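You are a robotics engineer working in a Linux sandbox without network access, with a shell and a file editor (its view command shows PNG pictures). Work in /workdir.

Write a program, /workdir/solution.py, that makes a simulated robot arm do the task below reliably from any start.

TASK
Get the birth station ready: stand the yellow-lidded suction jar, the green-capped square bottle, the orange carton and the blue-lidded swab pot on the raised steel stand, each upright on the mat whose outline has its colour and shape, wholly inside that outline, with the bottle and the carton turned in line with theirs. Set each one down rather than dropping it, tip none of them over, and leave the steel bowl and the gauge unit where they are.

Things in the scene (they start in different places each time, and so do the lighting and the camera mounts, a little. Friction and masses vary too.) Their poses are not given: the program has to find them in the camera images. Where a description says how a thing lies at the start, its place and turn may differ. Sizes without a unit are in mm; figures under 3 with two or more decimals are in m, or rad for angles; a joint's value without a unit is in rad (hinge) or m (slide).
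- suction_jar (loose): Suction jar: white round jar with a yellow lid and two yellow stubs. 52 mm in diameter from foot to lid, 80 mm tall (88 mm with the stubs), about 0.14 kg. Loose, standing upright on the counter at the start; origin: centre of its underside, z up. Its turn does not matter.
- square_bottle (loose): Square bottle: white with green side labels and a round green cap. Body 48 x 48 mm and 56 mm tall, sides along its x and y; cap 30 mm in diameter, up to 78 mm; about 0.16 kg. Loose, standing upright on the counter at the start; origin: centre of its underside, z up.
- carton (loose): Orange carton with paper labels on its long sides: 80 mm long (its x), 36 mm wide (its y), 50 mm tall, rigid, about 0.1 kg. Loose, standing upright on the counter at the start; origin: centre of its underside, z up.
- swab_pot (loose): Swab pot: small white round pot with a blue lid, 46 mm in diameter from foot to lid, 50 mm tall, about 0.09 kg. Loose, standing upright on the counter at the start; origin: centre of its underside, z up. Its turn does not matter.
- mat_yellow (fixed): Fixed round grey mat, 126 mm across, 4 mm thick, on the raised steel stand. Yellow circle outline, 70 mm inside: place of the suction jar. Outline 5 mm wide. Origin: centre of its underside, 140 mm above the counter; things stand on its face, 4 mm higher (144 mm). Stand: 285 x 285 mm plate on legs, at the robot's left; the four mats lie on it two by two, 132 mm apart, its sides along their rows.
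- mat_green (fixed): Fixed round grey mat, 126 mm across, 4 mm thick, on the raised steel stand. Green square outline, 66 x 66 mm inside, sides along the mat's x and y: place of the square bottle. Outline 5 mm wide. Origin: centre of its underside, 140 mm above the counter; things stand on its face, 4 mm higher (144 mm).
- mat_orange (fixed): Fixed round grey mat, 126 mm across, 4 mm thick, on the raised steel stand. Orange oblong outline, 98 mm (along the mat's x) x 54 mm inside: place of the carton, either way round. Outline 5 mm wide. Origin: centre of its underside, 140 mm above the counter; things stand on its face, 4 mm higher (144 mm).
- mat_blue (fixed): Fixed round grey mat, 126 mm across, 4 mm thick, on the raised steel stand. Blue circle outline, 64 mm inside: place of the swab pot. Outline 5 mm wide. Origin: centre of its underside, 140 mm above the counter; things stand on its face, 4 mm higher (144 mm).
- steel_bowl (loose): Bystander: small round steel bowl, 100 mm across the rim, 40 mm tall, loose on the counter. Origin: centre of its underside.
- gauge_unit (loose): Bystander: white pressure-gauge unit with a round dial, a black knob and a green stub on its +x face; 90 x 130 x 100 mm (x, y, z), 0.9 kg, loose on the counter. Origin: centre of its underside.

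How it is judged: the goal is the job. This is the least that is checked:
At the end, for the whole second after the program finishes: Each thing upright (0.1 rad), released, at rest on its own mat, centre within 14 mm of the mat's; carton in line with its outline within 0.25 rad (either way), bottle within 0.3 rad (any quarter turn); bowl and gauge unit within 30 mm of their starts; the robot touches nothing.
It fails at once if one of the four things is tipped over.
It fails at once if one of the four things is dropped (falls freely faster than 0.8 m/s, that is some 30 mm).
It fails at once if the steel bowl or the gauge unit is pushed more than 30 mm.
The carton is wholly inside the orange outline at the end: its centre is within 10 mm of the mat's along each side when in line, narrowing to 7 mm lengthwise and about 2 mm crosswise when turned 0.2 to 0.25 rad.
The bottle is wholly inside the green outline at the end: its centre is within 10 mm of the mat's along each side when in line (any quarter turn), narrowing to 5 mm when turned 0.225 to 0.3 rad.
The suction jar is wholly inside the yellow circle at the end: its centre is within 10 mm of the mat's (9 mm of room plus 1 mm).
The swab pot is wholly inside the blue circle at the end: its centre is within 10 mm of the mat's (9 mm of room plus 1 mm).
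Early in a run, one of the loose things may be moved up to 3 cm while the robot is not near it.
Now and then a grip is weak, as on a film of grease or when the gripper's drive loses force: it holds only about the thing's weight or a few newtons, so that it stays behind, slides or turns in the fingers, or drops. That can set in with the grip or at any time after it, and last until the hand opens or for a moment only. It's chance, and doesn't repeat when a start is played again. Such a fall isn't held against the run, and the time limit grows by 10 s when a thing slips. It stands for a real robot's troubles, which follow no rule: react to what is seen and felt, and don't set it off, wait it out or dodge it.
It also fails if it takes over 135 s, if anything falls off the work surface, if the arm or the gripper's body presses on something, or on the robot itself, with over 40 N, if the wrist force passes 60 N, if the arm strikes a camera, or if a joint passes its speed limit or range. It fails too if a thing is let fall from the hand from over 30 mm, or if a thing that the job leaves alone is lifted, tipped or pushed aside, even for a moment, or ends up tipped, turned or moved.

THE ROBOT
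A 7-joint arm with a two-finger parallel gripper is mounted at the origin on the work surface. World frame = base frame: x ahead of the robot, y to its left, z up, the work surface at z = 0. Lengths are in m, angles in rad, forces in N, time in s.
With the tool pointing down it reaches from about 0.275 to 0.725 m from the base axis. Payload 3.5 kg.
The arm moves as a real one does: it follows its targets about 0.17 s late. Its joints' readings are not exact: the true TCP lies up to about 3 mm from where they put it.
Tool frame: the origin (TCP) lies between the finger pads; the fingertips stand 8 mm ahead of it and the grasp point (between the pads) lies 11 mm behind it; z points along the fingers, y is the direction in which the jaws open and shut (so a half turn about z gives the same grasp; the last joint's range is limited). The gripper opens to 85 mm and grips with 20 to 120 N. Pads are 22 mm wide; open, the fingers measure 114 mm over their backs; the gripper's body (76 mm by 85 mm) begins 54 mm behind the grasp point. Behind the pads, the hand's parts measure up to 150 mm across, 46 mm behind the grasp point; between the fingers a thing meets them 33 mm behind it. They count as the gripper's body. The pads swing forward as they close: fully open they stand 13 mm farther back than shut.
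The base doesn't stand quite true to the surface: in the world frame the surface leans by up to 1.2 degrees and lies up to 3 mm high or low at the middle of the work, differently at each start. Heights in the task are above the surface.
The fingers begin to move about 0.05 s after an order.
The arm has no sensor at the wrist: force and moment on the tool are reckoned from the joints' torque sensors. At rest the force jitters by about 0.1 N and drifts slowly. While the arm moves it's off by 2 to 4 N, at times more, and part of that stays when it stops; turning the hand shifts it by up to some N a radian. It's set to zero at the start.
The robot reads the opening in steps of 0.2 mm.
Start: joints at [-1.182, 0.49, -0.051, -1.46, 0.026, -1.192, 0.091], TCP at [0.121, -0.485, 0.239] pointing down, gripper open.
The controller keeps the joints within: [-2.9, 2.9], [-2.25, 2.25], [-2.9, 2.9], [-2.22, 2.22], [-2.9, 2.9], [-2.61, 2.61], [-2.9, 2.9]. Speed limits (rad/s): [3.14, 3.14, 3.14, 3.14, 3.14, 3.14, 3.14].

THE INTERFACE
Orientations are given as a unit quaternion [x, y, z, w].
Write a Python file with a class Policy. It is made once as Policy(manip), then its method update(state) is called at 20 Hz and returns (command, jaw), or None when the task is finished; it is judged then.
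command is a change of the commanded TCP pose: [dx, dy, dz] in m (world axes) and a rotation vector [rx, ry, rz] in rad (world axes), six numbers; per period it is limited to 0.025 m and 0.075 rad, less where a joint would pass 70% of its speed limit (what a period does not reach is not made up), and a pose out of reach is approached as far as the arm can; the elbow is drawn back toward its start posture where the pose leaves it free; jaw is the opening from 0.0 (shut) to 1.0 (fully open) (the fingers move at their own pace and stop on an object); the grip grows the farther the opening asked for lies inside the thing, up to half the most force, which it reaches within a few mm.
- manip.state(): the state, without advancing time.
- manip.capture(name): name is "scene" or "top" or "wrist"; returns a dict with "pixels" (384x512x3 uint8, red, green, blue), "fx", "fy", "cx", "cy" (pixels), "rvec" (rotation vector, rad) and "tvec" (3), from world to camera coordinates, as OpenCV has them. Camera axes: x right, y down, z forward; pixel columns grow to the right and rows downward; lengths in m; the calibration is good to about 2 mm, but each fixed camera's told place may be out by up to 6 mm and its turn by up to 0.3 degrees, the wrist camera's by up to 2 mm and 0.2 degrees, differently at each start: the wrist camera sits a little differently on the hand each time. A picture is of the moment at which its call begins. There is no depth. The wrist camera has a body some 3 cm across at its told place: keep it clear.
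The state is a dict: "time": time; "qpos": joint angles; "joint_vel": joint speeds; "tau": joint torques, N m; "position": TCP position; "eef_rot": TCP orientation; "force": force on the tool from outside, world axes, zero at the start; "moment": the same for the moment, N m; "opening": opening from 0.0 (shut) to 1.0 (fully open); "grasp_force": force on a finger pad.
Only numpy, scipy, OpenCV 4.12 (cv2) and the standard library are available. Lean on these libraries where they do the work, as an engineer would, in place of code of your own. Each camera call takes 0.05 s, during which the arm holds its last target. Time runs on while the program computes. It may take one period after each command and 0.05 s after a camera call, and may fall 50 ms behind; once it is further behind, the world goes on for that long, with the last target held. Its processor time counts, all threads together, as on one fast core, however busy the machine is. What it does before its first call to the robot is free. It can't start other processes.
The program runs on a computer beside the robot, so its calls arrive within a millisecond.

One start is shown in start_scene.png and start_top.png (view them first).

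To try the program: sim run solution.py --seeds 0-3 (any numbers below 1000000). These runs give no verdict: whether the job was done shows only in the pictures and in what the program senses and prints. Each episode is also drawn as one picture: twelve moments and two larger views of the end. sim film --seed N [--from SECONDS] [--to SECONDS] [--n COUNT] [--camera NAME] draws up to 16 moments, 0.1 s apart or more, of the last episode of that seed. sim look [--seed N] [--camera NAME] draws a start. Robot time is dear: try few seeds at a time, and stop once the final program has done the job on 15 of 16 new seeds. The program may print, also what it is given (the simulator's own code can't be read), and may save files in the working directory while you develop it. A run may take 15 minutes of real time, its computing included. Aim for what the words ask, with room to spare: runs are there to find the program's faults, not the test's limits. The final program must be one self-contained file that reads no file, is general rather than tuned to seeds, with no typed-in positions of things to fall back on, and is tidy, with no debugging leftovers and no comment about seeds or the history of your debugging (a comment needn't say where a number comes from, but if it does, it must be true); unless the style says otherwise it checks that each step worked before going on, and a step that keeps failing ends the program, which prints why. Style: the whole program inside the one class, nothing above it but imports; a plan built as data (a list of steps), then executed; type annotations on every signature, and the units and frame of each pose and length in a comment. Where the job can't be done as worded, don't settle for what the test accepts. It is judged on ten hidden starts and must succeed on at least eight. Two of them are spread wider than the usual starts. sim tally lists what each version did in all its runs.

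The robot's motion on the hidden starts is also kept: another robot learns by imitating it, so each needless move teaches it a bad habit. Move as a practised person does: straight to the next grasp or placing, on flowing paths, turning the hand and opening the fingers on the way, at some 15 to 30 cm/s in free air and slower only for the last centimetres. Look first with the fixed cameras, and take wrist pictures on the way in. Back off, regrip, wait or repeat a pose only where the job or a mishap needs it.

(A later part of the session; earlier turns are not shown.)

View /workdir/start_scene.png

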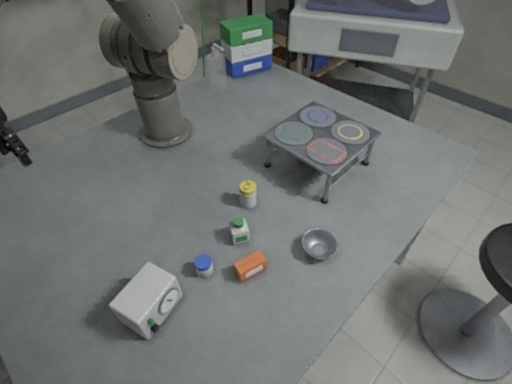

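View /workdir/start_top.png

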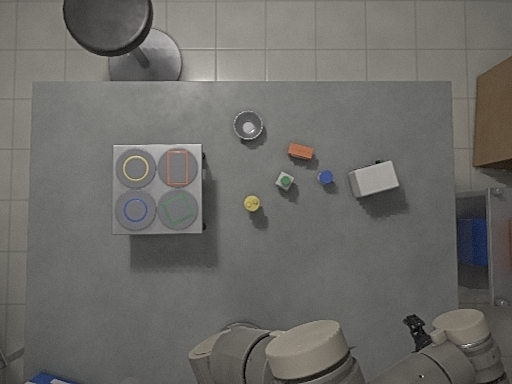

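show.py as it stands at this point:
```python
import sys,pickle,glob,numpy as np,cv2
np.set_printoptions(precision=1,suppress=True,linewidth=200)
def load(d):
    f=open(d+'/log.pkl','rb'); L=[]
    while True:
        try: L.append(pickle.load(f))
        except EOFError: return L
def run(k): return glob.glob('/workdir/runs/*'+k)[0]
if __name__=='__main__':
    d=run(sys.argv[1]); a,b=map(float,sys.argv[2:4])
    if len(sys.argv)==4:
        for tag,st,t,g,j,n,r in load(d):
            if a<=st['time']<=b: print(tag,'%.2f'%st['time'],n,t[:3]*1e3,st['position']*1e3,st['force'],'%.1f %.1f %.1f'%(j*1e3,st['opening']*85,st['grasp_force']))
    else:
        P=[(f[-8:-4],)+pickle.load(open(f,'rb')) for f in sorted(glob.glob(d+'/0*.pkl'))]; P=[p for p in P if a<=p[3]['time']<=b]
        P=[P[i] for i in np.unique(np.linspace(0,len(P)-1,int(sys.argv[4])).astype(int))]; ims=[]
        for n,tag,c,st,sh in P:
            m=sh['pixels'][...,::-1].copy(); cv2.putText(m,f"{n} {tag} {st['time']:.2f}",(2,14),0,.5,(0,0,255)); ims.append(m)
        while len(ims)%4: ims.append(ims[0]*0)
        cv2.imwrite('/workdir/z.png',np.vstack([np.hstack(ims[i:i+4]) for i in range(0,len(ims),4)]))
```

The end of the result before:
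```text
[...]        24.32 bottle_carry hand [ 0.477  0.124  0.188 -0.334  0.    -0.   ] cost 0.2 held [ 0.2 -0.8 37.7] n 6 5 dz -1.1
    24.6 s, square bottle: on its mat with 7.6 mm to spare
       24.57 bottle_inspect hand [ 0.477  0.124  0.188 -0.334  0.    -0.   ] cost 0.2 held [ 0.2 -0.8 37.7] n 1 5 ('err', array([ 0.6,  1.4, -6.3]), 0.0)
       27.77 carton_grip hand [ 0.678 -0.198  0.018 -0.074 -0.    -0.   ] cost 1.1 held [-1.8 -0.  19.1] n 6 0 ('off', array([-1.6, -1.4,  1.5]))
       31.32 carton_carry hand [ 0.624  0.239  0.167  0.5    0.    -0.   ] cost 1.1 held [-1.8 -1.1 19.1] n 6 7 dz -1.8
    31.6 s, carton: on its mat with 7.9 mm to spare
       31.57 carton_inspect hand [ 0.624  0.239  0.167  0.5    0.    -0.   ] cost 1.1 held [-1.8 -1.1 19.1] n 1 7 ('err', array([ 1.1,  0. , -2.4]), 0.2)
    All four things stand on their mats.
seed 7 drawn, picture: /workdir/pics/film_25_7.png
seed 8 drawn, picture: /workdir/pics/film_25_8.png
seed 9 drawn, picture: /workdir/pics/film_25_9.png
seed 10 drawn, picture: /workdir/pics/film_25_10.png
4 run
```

View /workdir/pics/film_25_7.png

```bash
cd /workdir; python3 show.py 985741 22.6 25.3 | awk 'NR%2'; python3 - <<'E'
from show import *
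for l in load(run('985741')):
    if 22.4<l[1]['time']<25.3 and l[-1] is not None: print('%.2f'%l[1]['time'],np.array2string(l[1]['qpos'],precision=2),np.array2string(l[2][3:],precision=2),l[-1][0]*1e3)
E
python3 show.py 440708 17 18.5;python3 show.py 114789 13.2 13.9; python3 show.py 985741 27.9 29.7 8
```

View /workdir/z.png

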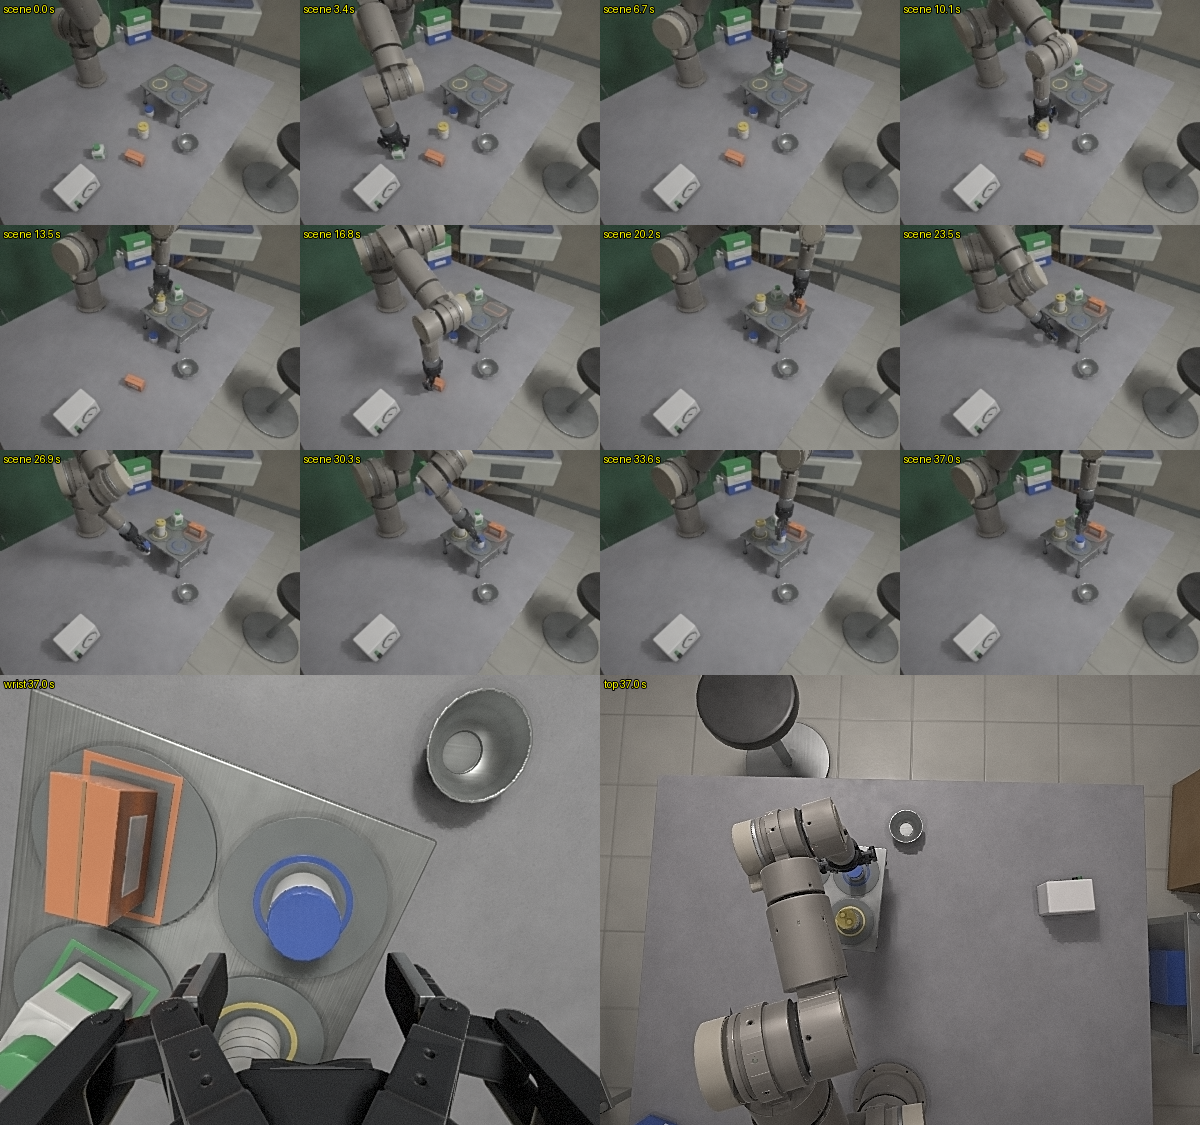

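```text
pot_reach 22.69 96 [506.2 -39.8 170.9] [520.  -17.6 238.8] [-2.9 -0.7 -1.2] 72.0 72.0 0.0
pot_reach 22.79 97 [512.2 -29.3 130.7] [518.5 -21.9 219.9] [-4.6 -1.1  3.1] 72.0 72.0 0.0
pot_reach 22.94 97 [517.6 -19.9 104.8] [518.2 -23.2 184.1] [-6.1 -2.   1.4] 72.0 72.0 0.0
pot_reach 23.09 98 [526.5  -4.8  72.8] [523.9 -16.5 140.7] [-4.7 -1.3  0.1] 72.0 72.0 0.0
pot_reach 23.19 99 [533.8   7.6  48.2] [528.7 -10.2 116. ] [-4.2 -1.7  0.8] 72.0 72.0 0.0
pot_reach 23.34 99 [537.2  13.4  37.4] [533.6   3.9  81.9] [-5.9 -0.7  0.1] 72.0 72.0 0.0
pot_reach 23.44 99 [539.3  16.9  31.2] [538.2  11.   64. ] [-6.1 -1.7 -1.1] 72.0 72.0 0.0
pot_reach 23.54 99 [539.9  18.   29.3] [541.4  17.8  50.6] [-4.6 -1.1 -1. ] 72.0 72.0 0.0
pot_reach 23.64 99 [539.9  18.   29.1] [542.8  22.2  41.9] [-3.8 -1.3 -0.2] 72.0 72.0 0.0
pot_reach 23.74 99 [539.9  18.   29.1] [542.8  24.1  37.4] [-2.3 -1.8  0.1] 72.0 72.0 0.0
pot_reach 23.84 99 [539.9  18.   29.1] [542.8  25.2  35.7] [-3.7 -1.7 -0.5] 72.0 72.0 0.0
pot_reach 23.94 99 [539.9  18.   29.1] [542.8  25.5  34.8] [-4.4 -1.7 -1.4] 72.0 72.0 0.0
pot_reach 24.04 99 [539.9  18.   29.1] [542.9  25.3  34. ] [-5.8 -2.1 -1.7] 72.0 72.0 0.0
pot_reach 24.14 99 [539.9  18.   29.1] [542.5  25.5  33.5] [-5.1 -1.4 -1. ] 72.0 72.0 0.0
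pot_reach 24.24 99 [539.9  18.   29.1] [542.1  24.8  33. ] [-5.  -0.9 -0.2] 72.0 72.0 0.0
pot_reach 24.34 99 [539.9  18.   29.1] [541.7  24.   32.6] [-5.  -0.4 -0. ] 72.0 72.0 0.0
pot_reach 24.44 99 [539.9  18.   29.1] [541.5  23.6  32.3] [-5.1 -1.1 -0.7] 72.0 72.0 0.0
pot_reach 24.54 99 [539.9  18.   29.1] [541.4  23.3  32.1] [-4.9 -1.7 -0.9] 72.0 72.0 0.0
pot_reach 24.64 99 [539.9  18.   29.1] [541.2  22.9  31.9] [-5.6 -1.  -0.1] 72.0 72.0 0.0
pot_reach 24.74 99 [539.9  18.   29.1] [541.1  22.7  31.7] [-5.2 -1.2 -0.1] 72.0 72.0 0.0
pot_reach 24.84 99 [539.9  18.   29.1] [541.   22.4  31.6] [-4.7 -1.6  0.2] 72.0 72.0 0.0
pot_reach 24.94 99 [539.9  18.   29.1] [541.   22.1  31.4] [-3.6 -1.3  0.7] 72.0 72.0 0.0
pot_reach 25.04 99 [539.9  18.   29.1] [540.9  21.9  31.3] [-4.3 -1.8  0.7] 72.0 72.0 0.0
find 25.14 99 [539.9  18.   29.1] [540.8  21.7  31.2] [-4.3 -1.4  1.4] 72.0 72.0 0.0
find 25.24 99 [539.9  18.   29.1] [540.8  21.5  31. ] [-4.3 -1.2  1.5] 72.0 72.0 0.0
22.49 [-0.06  0.31  0.07 -1.65  0.22 -0.91 -0.71] [ 0.79 -0.45 -0.  ] [ -2.2  -5.4 -12.9  12.8 -13.3  32.7]
22.54 [-0.1   0.3   0.07 -1.67  0.25 -0.9  -0.78] [ 0.82 -0.47 -0.  ] [ -1.   -2.9 -13.9  13.4 -12.9  33.1]
22.59 [-0.13  0.3   0.07 -1.68  0.28 -0.89 -0.86] [ 0.88 -0.51 -0.  ] [ -0.   -0.  -24.5  25.8 -22.6  61.5]
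22.69 [-0.2   0.32  0.09 -1.72  0.35 -0.86 -1.02] [ 0.91 -0.52 -0.  ] [  0.2  -0.1 -14.2  13.6 -11.   35.9]
22.74 [-0.23  0.33  0.1  -1.73  0.38 -0.85 -1.09] [ 0.94 -0.54 -0.  ] [  0.8   0.7 -13.4  12.7  -9.7  30.9]
22.79 [-0.26  0.35  0.11 -1.74  0.41 -0.83 -1.16] [ 0.99 -0.56 -0.  ] [  2.7   4.9 -23.8  19.5 -13.9  44.4]
22.89 [-0.32  0.39  0.14 -1.76  0.47 -0.8  -1.3 ] [ 1.01 -0.58 -0.  ] [  2.4   4.1 -19.   15.4 -10.4  36.9]
22.94 [-0.34  0.41  0.15 -1.77  0.49 -0.79 -1.36] [ 1.03 -0.59 -0.  ] [  2.3   3.8 -14.1  10.9  -7.   23.9]
22.99 [-0.36  0.44  0.17 -1.77  0.52 -0.77 -1.43] [ 1.05 -0.6  -0.  ] [  4.8   9.2 -22.2  10.9  -6.6  22.8]
23.09 [-0.41  0.51  0.21 -1.78  0.56 -0.74 -1.55] [ 1.05 -0.6  -0.  ] [  2.6   4.9 -11.6   2.2  -1.6   6.3]
23.14 [-0.42  0.53  0.23 -1.78  0.57 -0.73 -1.59] [ 1.05 -0.6  -0.  ] [ 2.4  4.2 -9.2  1.6 -1.3  4.6]
23.19 [-0.43  0.56  0.24 -1.78  0.59 -0.7  -1.63] [ 1.05 -0.6  -0.  ] [  4.4   7.6 -16.2   1.1  -1.    3.7]
23.29 [-0.44  0.62  0.26 -1.78  0.61 -0.67 -1.68] [ 1.05 -0.6  -0.  ] [ 1.6  2.9 -6.4  1.  -1.   3.5]
23.34 [-0.44  0.64  0.27 -1.78  0.61 -0.65 -1.7 ] [ 1.05 -0.6  -0.  ] [ 1.3  2.3 -5.1  1.  -1.1  2.6]
23.39 [-0.44  0.66  0.28 -1.78  0.62 -0.63 -1.71] [ 1.05 -0.6  -0.  ] [ 1.   1.8 -3.8  1.  -1.   1.2]
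23.44 [-0.43  0.68  0.28 -1.78  0.63 -0.61 -1.72] [ 1.05 -0.6  -0.  ] [ 0.7  1.2 -2.8  1.  -1.   1.2]
23.49 [-0.43  0.69  0.29 -1.77  0.63 -0.6  -1.73] [ 1.05 -0.6  -0.  ] [ 0.3  0.6 -1.8  0.9 -0.9  1.1]
23.54 [-0.43  0.71  0.29 -1.77  0.63 -0.59 -1.74] [ 1.05 -0.6  -0.  ] [-0.   0.  -0.8  0.9 -0.9  1.1]
23.59 [-0.42  0.72  0.29 -1.77  0.64 -0.58 -1.75] [ 1.05 -0.6  -0.  ] [-0.1 -0.2 -0.3  0.8 -0.9  1. ]
23.64 [-0.42  0.73  0.29 -1.77  0.64 -0.57 -1.75] [ 1.05 -0.6  -0.  ] [-0.1 -0.2 -0.1  0.7 -0.9  1. ]
23.69 [-0.42  0.73  0.3  -1.77  0.65 -0.57 -1.76] [ 1.05 -0.6  -0.  ] [-0.1 -0.2 -0.1  0.7 -0.9  0.9]
23.74 [-0.42  0.74  0.3  -1.77  0.65 -0.57 -1.76] [ 1.05 -0.6  -0.  ] [-0.1 -0.2 -0.1  0.7 -0.8  0.9]
23.79 [-0.42  0.74  0.3  -1.77  0.65 -0.57 -1.77] [ 1.05 -0.6  -0.  ] [-0.1 -0.2 -0.1  0.6 -0.8  0.9]
23.84 [-0.42  0.74  0.3  -1.77  0.65 -0.57 -1.77] [ 1.05 -0.6  -0.  ] [-0.1 -0.2 -0.2  0.6 -0.8  0.8]
23.89 [-0.42  0.75  0.3  -1.77  0.66 -0.57 -1.78] [ 1.05 -0.6  -0.  ] [-0.1 -0.2 -0.2  0.6 -0.8  0.8]
23.94 [-0.42  0.75  0.3  -1.77  0.66 -0.57 -1.78] [ 1.05 -0.6  -0.  ] [-0.1 -0.2 -0.1  0.6 -0.8  0.8]
23.99 [-0.43  0.75  0.3  -1.77  0.66 -0.57 -1.79] [ 1.05 -0.6  -0.  ] [-0.1 -0.2 -0.1  0.6 -0.7  0.8]
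24.04 [-0.43  0.75  0.3  -1.77  0.66 -0.57 -1.79] [ 1.05 -0.6  -0.  ] [-0.1 -0.2 -0.1  0.6 -0.7  0.8]
24.09 [-0.43  0.75  0.3  -1.77  0.67 -0.57 -1.79] [ 1.05 -0.6  -0.  ] [-0.1 -0.2 -0.1  0.5 -0.7  0.7]
24.14 [-0.43  0.75  0.3  -1.77  0.67 -0.57 -1.8 ] [ 1.05 -0.6  -0.  ] [-0.1 -0.2 -0.1  0.5 -0.7  0.7]
24.19 [-0.43  0.75  0.3  -1.77  0.67 -0.57 -1.8 ] [ 1.05 -0.6  -0.  ] [-0.1 -0.2 -0.1  0.5 -0.7  0.7]
24.24 [-0.43  0.75  0.29 -1.76  0.67 -0.57 -1.8 ] [ 1.05 -0.6  -0.  ] [-0.1 -0.2 -0.1  0.5 -0.7  0.7]
24.29 [-0.43  0.75  0.29 -1.76  0.67 -0.57 -1.81] [ 1.05 -0.6  -0.  ] [-0.  -0.2 -0.1  0.5 -0.7  0.7]
24.34 [-0.43  0.75  0.29 -1.76  0.68 -0.57 -1.81] [ 1.05 -0.6  -0.  ] [-0.  -0.2 -0.1  0.4 -0.7  0.7]
24.39 [-0.43  0.76  0.29 -1.76  0.68 -0.57 -1.81] [ 1.05 -0.6  -0.  ] [-0.  -0.1 -0.1  0.4 -0.7  0.7]
24.44 [-0.43  0.76  0.29 -1.76  0.68 -0.58 -1.82] [ 1.05 -0.6  -0.  ] [-0.  -0.1 -0.1  0.4 -0.7  0.6]
24.49 [-0.43  0.76  0.29 -1.76  0.68 -0.58 -1.82] [ 1.05 -0.6  -0.  ] [-0.  -0.1 -0.1  0.4 -0.6  0.6]
24.54 [-0.43  0.76  0.29 -1.76  0.68 -0.58 -1.82] [ 1.05 -0.6  -0.  ] [-0.  -0.1 -0.1  0.4 -0.6  0.6]
24.59 [-0.44  0.76  0.29 -1.76  0.68 -0.58 -1.83] [ 1.05 -0.6  -0.  ] [-0.  -0.1 -0.1  0.4 -0.6  0.6]
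24.64 [-0.44  0.76  0.29 -1.76  0.69 -0.58 -1.83] [ 1.05 -0.6  -0.  ] [-0.  -0.1 -0.1  0.4 -0.6  0.6]
24.69 [-0.44  0.76  0.29 -1.76  0.69 -0.58 -1.83] [ 1.05 -0.6  -0.  ] [-0.  -0.1 -0.1  0.4 -0.6  0.6]
24.74 [-0.44  0.76  0.29 -1.76  0.69 -0.58 -1.84] [ 1.05 -0.6  -0.  ] [-0.  -0.1 -0.1  0.4 -0.6  0.5]
24.79 [-0.44  0.76  0.29 -1.76  0.69 -0.58 -1.84] [ 1.05 -0.6  -0.  ] [-0.  -0.1 -0.1  0.3 -0.6  0.5]
24.84 [-0.44  0.76  0.29 -1.76  0.69 -0.58 -1.84] [ 1.05 -0.6  -0.  ] [-0.  -0.1 -0.1  0.3 -0.5  0.5]
24.89 [-0.44  0.76  0.28 -1.76  0.69 -0.58 -1.84] [ 1.05 -0.6  -0.  ] [-0.  -0.1 -0.1  0.3 -0.5  0.5]
24.94 [-0.44  0.76  0.28 -1.76  0.69 -0.58 -1.85] [ 1.05 -0.6  -0.  ] [-0.  -0.1 -0.1  0.3 -0.5  0.5]
24.99 [-0.44  0.76  0.28 -1.76  0.7  -0.58 -1.85] [ 1.05 -0.6  -0.  ] [-0.  -0.1 -0.1  0.3 -0.5  0.5]
25.04 [-0.44  0.76  0.28 -1.76  0.7  -0.59 -1.85] [ 1.05 -0.6  -0.  ] [-0.  -0.1 -0.1  0.3 -0.5  0.5]
25.09 [-0.44  0.76  0.28 -1.76  0.7  -0.59 -1.85] [ 1.05 -0.6  -0.  ] [-0.  -0.1 -0.1  0.3 -0.5  0.5]
25.14 [-0.44  0.76  0.28 -1.76  0.7  -0.59 -1.86] [ 1.05 -0.6  -0.  ] [-0.  -0.1 -0.1  0.3 -0.5  0.4]
25.19 [-0.44  0.76  0.28 -1.76  0.7  -0.59 -1.86] [ 1.05 -0.6  -0.  ] [-0.  -0.1 -0.1  0.3 -0.4  0.4]
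25.24 [-0.44  0.77  0.28 -1.76  0.7  -0.59 -1.86] [ 1.05 -0.6  -0.  ] [-0.  -0.1 -0.1  0.3 -0.4  0.4]
25.29 [-0.44  0.77  0.28 -1.76  0.7  -0.59 -1.86] [ 1.05 -0.6  -0.  ] [-0.  -0.1 -0.   0.3 -0.4  0.4]
bottle_grip 17.00 73 [634.6 -83.4  39.6] [634.3 -83.1  41.3] [-1.5  0.1 -1. ] 36.0 74.0 0.0
bottle_grip 17.10 73 [634.6 -83.4  39.6] [634.7 -83.3  39.9] [-1.   0.3 -1. ] 36.0 61.2 0.0
bottle_grip 17.15 73 [634.6 -83.4  39.6] [634.8 -83.5  39.8] [-0.8  0.1 -0.9] 36.0 53.8 0.0
bottle_grip 17.20 73 [634.6 -83.4  39.6] [635.  -83.6  40. ] [-4.8  8.1 38.3] 36.0 46.8 56.0
bottle_carry 17.25 73 [634.6 -83.4  40.6] [635.7 -83.7  40.4] [-0.9  0.5 -1.9] 36.0 46.6 63.8
bottle_carry 17.30 74 [634.6 -83.4  48.7] [635.8 -83.8  40.1] [0.7 2.3 8.4] 36.0 46.6 65.4
bottle_carry 17.40 74 [634.7 -83.4  55.7] [635.6 -83.9  40. ] [-0.3  0.9  6.9] 36.0 46.6 65.6
bottle_carry 17.45 74 [634.8 -83.4  64.7] [635.4 -83.9  39.7] [ 2.4 -0.4 -0.2] 36.0 47.0 47.3
find 17.50 74 [635.7 -83.7  40.4] [633.  -83.4  40.3] [-0.8  0.4 -2.9] 74.0 47.5 11.3
find 17.55 74 [635.7 -83.7  40.4] [631.3 -83.   44.2] [-1.4  1.5 -3.1] 74.0 47.5 7.6
find 17.60 74 [635.7 -83.7  40.4] [633.1 -83.5  50. ] [-2.1  1.2  1.2] 74.0 53.4 0.0
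find 17.65 74 [635.7 -83.7  40.4] [636.4 -84.3  51. ] [0.  0.8 2.2] 74.0 60.6 0.0
find 17.70 74 [635.7 -83.7  40.4] [636.1 -84.2  46.9] [-0.5  1.6  0.1] 74.0 67.7 0.0
find 17.75 74 [635.7 -83.7  40.4] [635.7 -83.8  43.3] [0.1 1.4 0.1] 74.0 73.6 0.0
bottle_reach 17.80 75 [634.8 -83.6  40. ] [635.6 -83.6  41.4] [-1.3  1.6  0.8] 74.0 74.0 0.0
bottle_reach 17.90 76 [629.1 -81.7  35.7] [635.4 -83.7  39.7] [-1.6  1.1 -0.4] 74.0 74.0 0.0
bottle_reach 18.00 76 [628.2 -81.4  34.9] [635.3 -83.9  39.4] [-0.7  1.4  1. ] 74.0 74.0 0.0
bottle_reach 18.05 76 [627.2 -80.7  33.3] [634.6 -83.8  38.2] [1.1 0.6 0.9] 74.0 74.0 0.0
bottle_reach 18.10 76 [627.2 -80.7  33.3] [632.5 -83.4  36. ] [-0.3  1.4 -0.5] 74.0 74.0 0.0
bottle_grip 18.15 76 [627.2 -80.7  33.3] [629.7 -82.7  33.9] [-0.5  0.5 -1. ] 36.0 74.0 0.0
bottle_grip 18.20 77 [627.2 -80.7  33.3] [627.6 -82.   32.5] [-0.9  1.3 -0.2] 36.0 74.0 0.0
bottle_grip 18.30 77 [627.2 -80.7  33.3] [626.7 -81.2  32.1] [-0.1  1.  -0.6] 36.0 61.2 0.0
bottle_grip 18.35 77 [627.2 -80.7  33.3] [627.1 -81.2  32.4] [-0.2  1.2 -1.2] 36.0 53.8 0.0
bottle_grip 18.40 77 [627.2 -80.7  33.3] [627.3 -81.2  32.9] [-5.4  4.4 20.8] 36.0 47.0 57.2
bottle_carry 18.45 77 [627.2 -80.7  34.3] [628.  -81.   33.4] [ 0.1  0.7 -2.2] 36.0 47.0 63.5
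bottle_carry 18.50 78 [627.2 -80.7  42.3] [627.8 -80.9  33. ] [ 1.5  1.9 -3.4] 36.0 47.0 63.8
pot_grip 13.22 53 [ 536.4 -116.2   19.6] [ 536.4 -116.4   19.9] [-0.8 -1.6  2. ] 34.0 51.7 0.0
pot_grip 13.28 53 [ 536.4 -116.2   19.6] [ 536.4 -116.4   19.9] [-3.9  2.4 35. ] 34.0 44.9 56.8
pot_carry 13.32 53 [ 536.4 -116.2   20.6] [ 536.7 -116.3   20. ] [ 0.1 -2.1 -0.8] 34.0 44.7 61.1
pot_carry 13.38 54 [ 536.4 -116.3   28.6] [ 536.8 -116.3   20. ] [ 1.2 -1.   6.8] 34.0 44.7 61.8
pot_carry 13.47 54 [ 536.4 -116.4   35.7] [ 536.6 -116.3   20. ] [ 1.7 -2.1  5.5] 34.0 44.7 61.7
pot_carry 13.53 54 [ 536.4 -116.4   44.7] [ 536.  -116.2   19.9] [ 2.6 -1.7 -0.2] 34.0 44.9 46.7
find 13.57 54 [ 536.7 -116.3   20. ] [ 533.  -115.5   20.6] [-0.9 -1.7 -2.6] 72.0 45.4 18.7
find 13.62 54 [ 536.7 -116.3   20. ] [ 531.6 -115.2   24.8] [-1.7 -1.9 -2.9] 72.0 45.4 16.1
find 13.68 54 [ 536.7 -116.3   20. ] [ 534.6 -116.1   30.7] [-2.  -1.8  2.2] 72.0 51.3 0.0
find 13.72 54 [ 536.7 -116.3   20. ] [ 538.3 -116.9   31.2] [ 1.1 -1.8  3.7] 72.0 58.6 0.0
find 13.78 54 [ 536.7 -116.3   20. ] [ 537.6 -116.6   26.7] [-0.4 -2.6 -0.3] 72.0 65.6 0.0
find 13.82 54 [ 536.7 -116.3   20. ] [ 537.  -116.3   23.4] [ 0.6 -3.3  1.7] 72.0 71.5 0.0
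pot_reach 13.88 55 [ 536.7 -116.3   21. ] [ 536.5 -116.    21.1] [ 0.3 -2.3  1.3] 72.0 72.0 0.0
```

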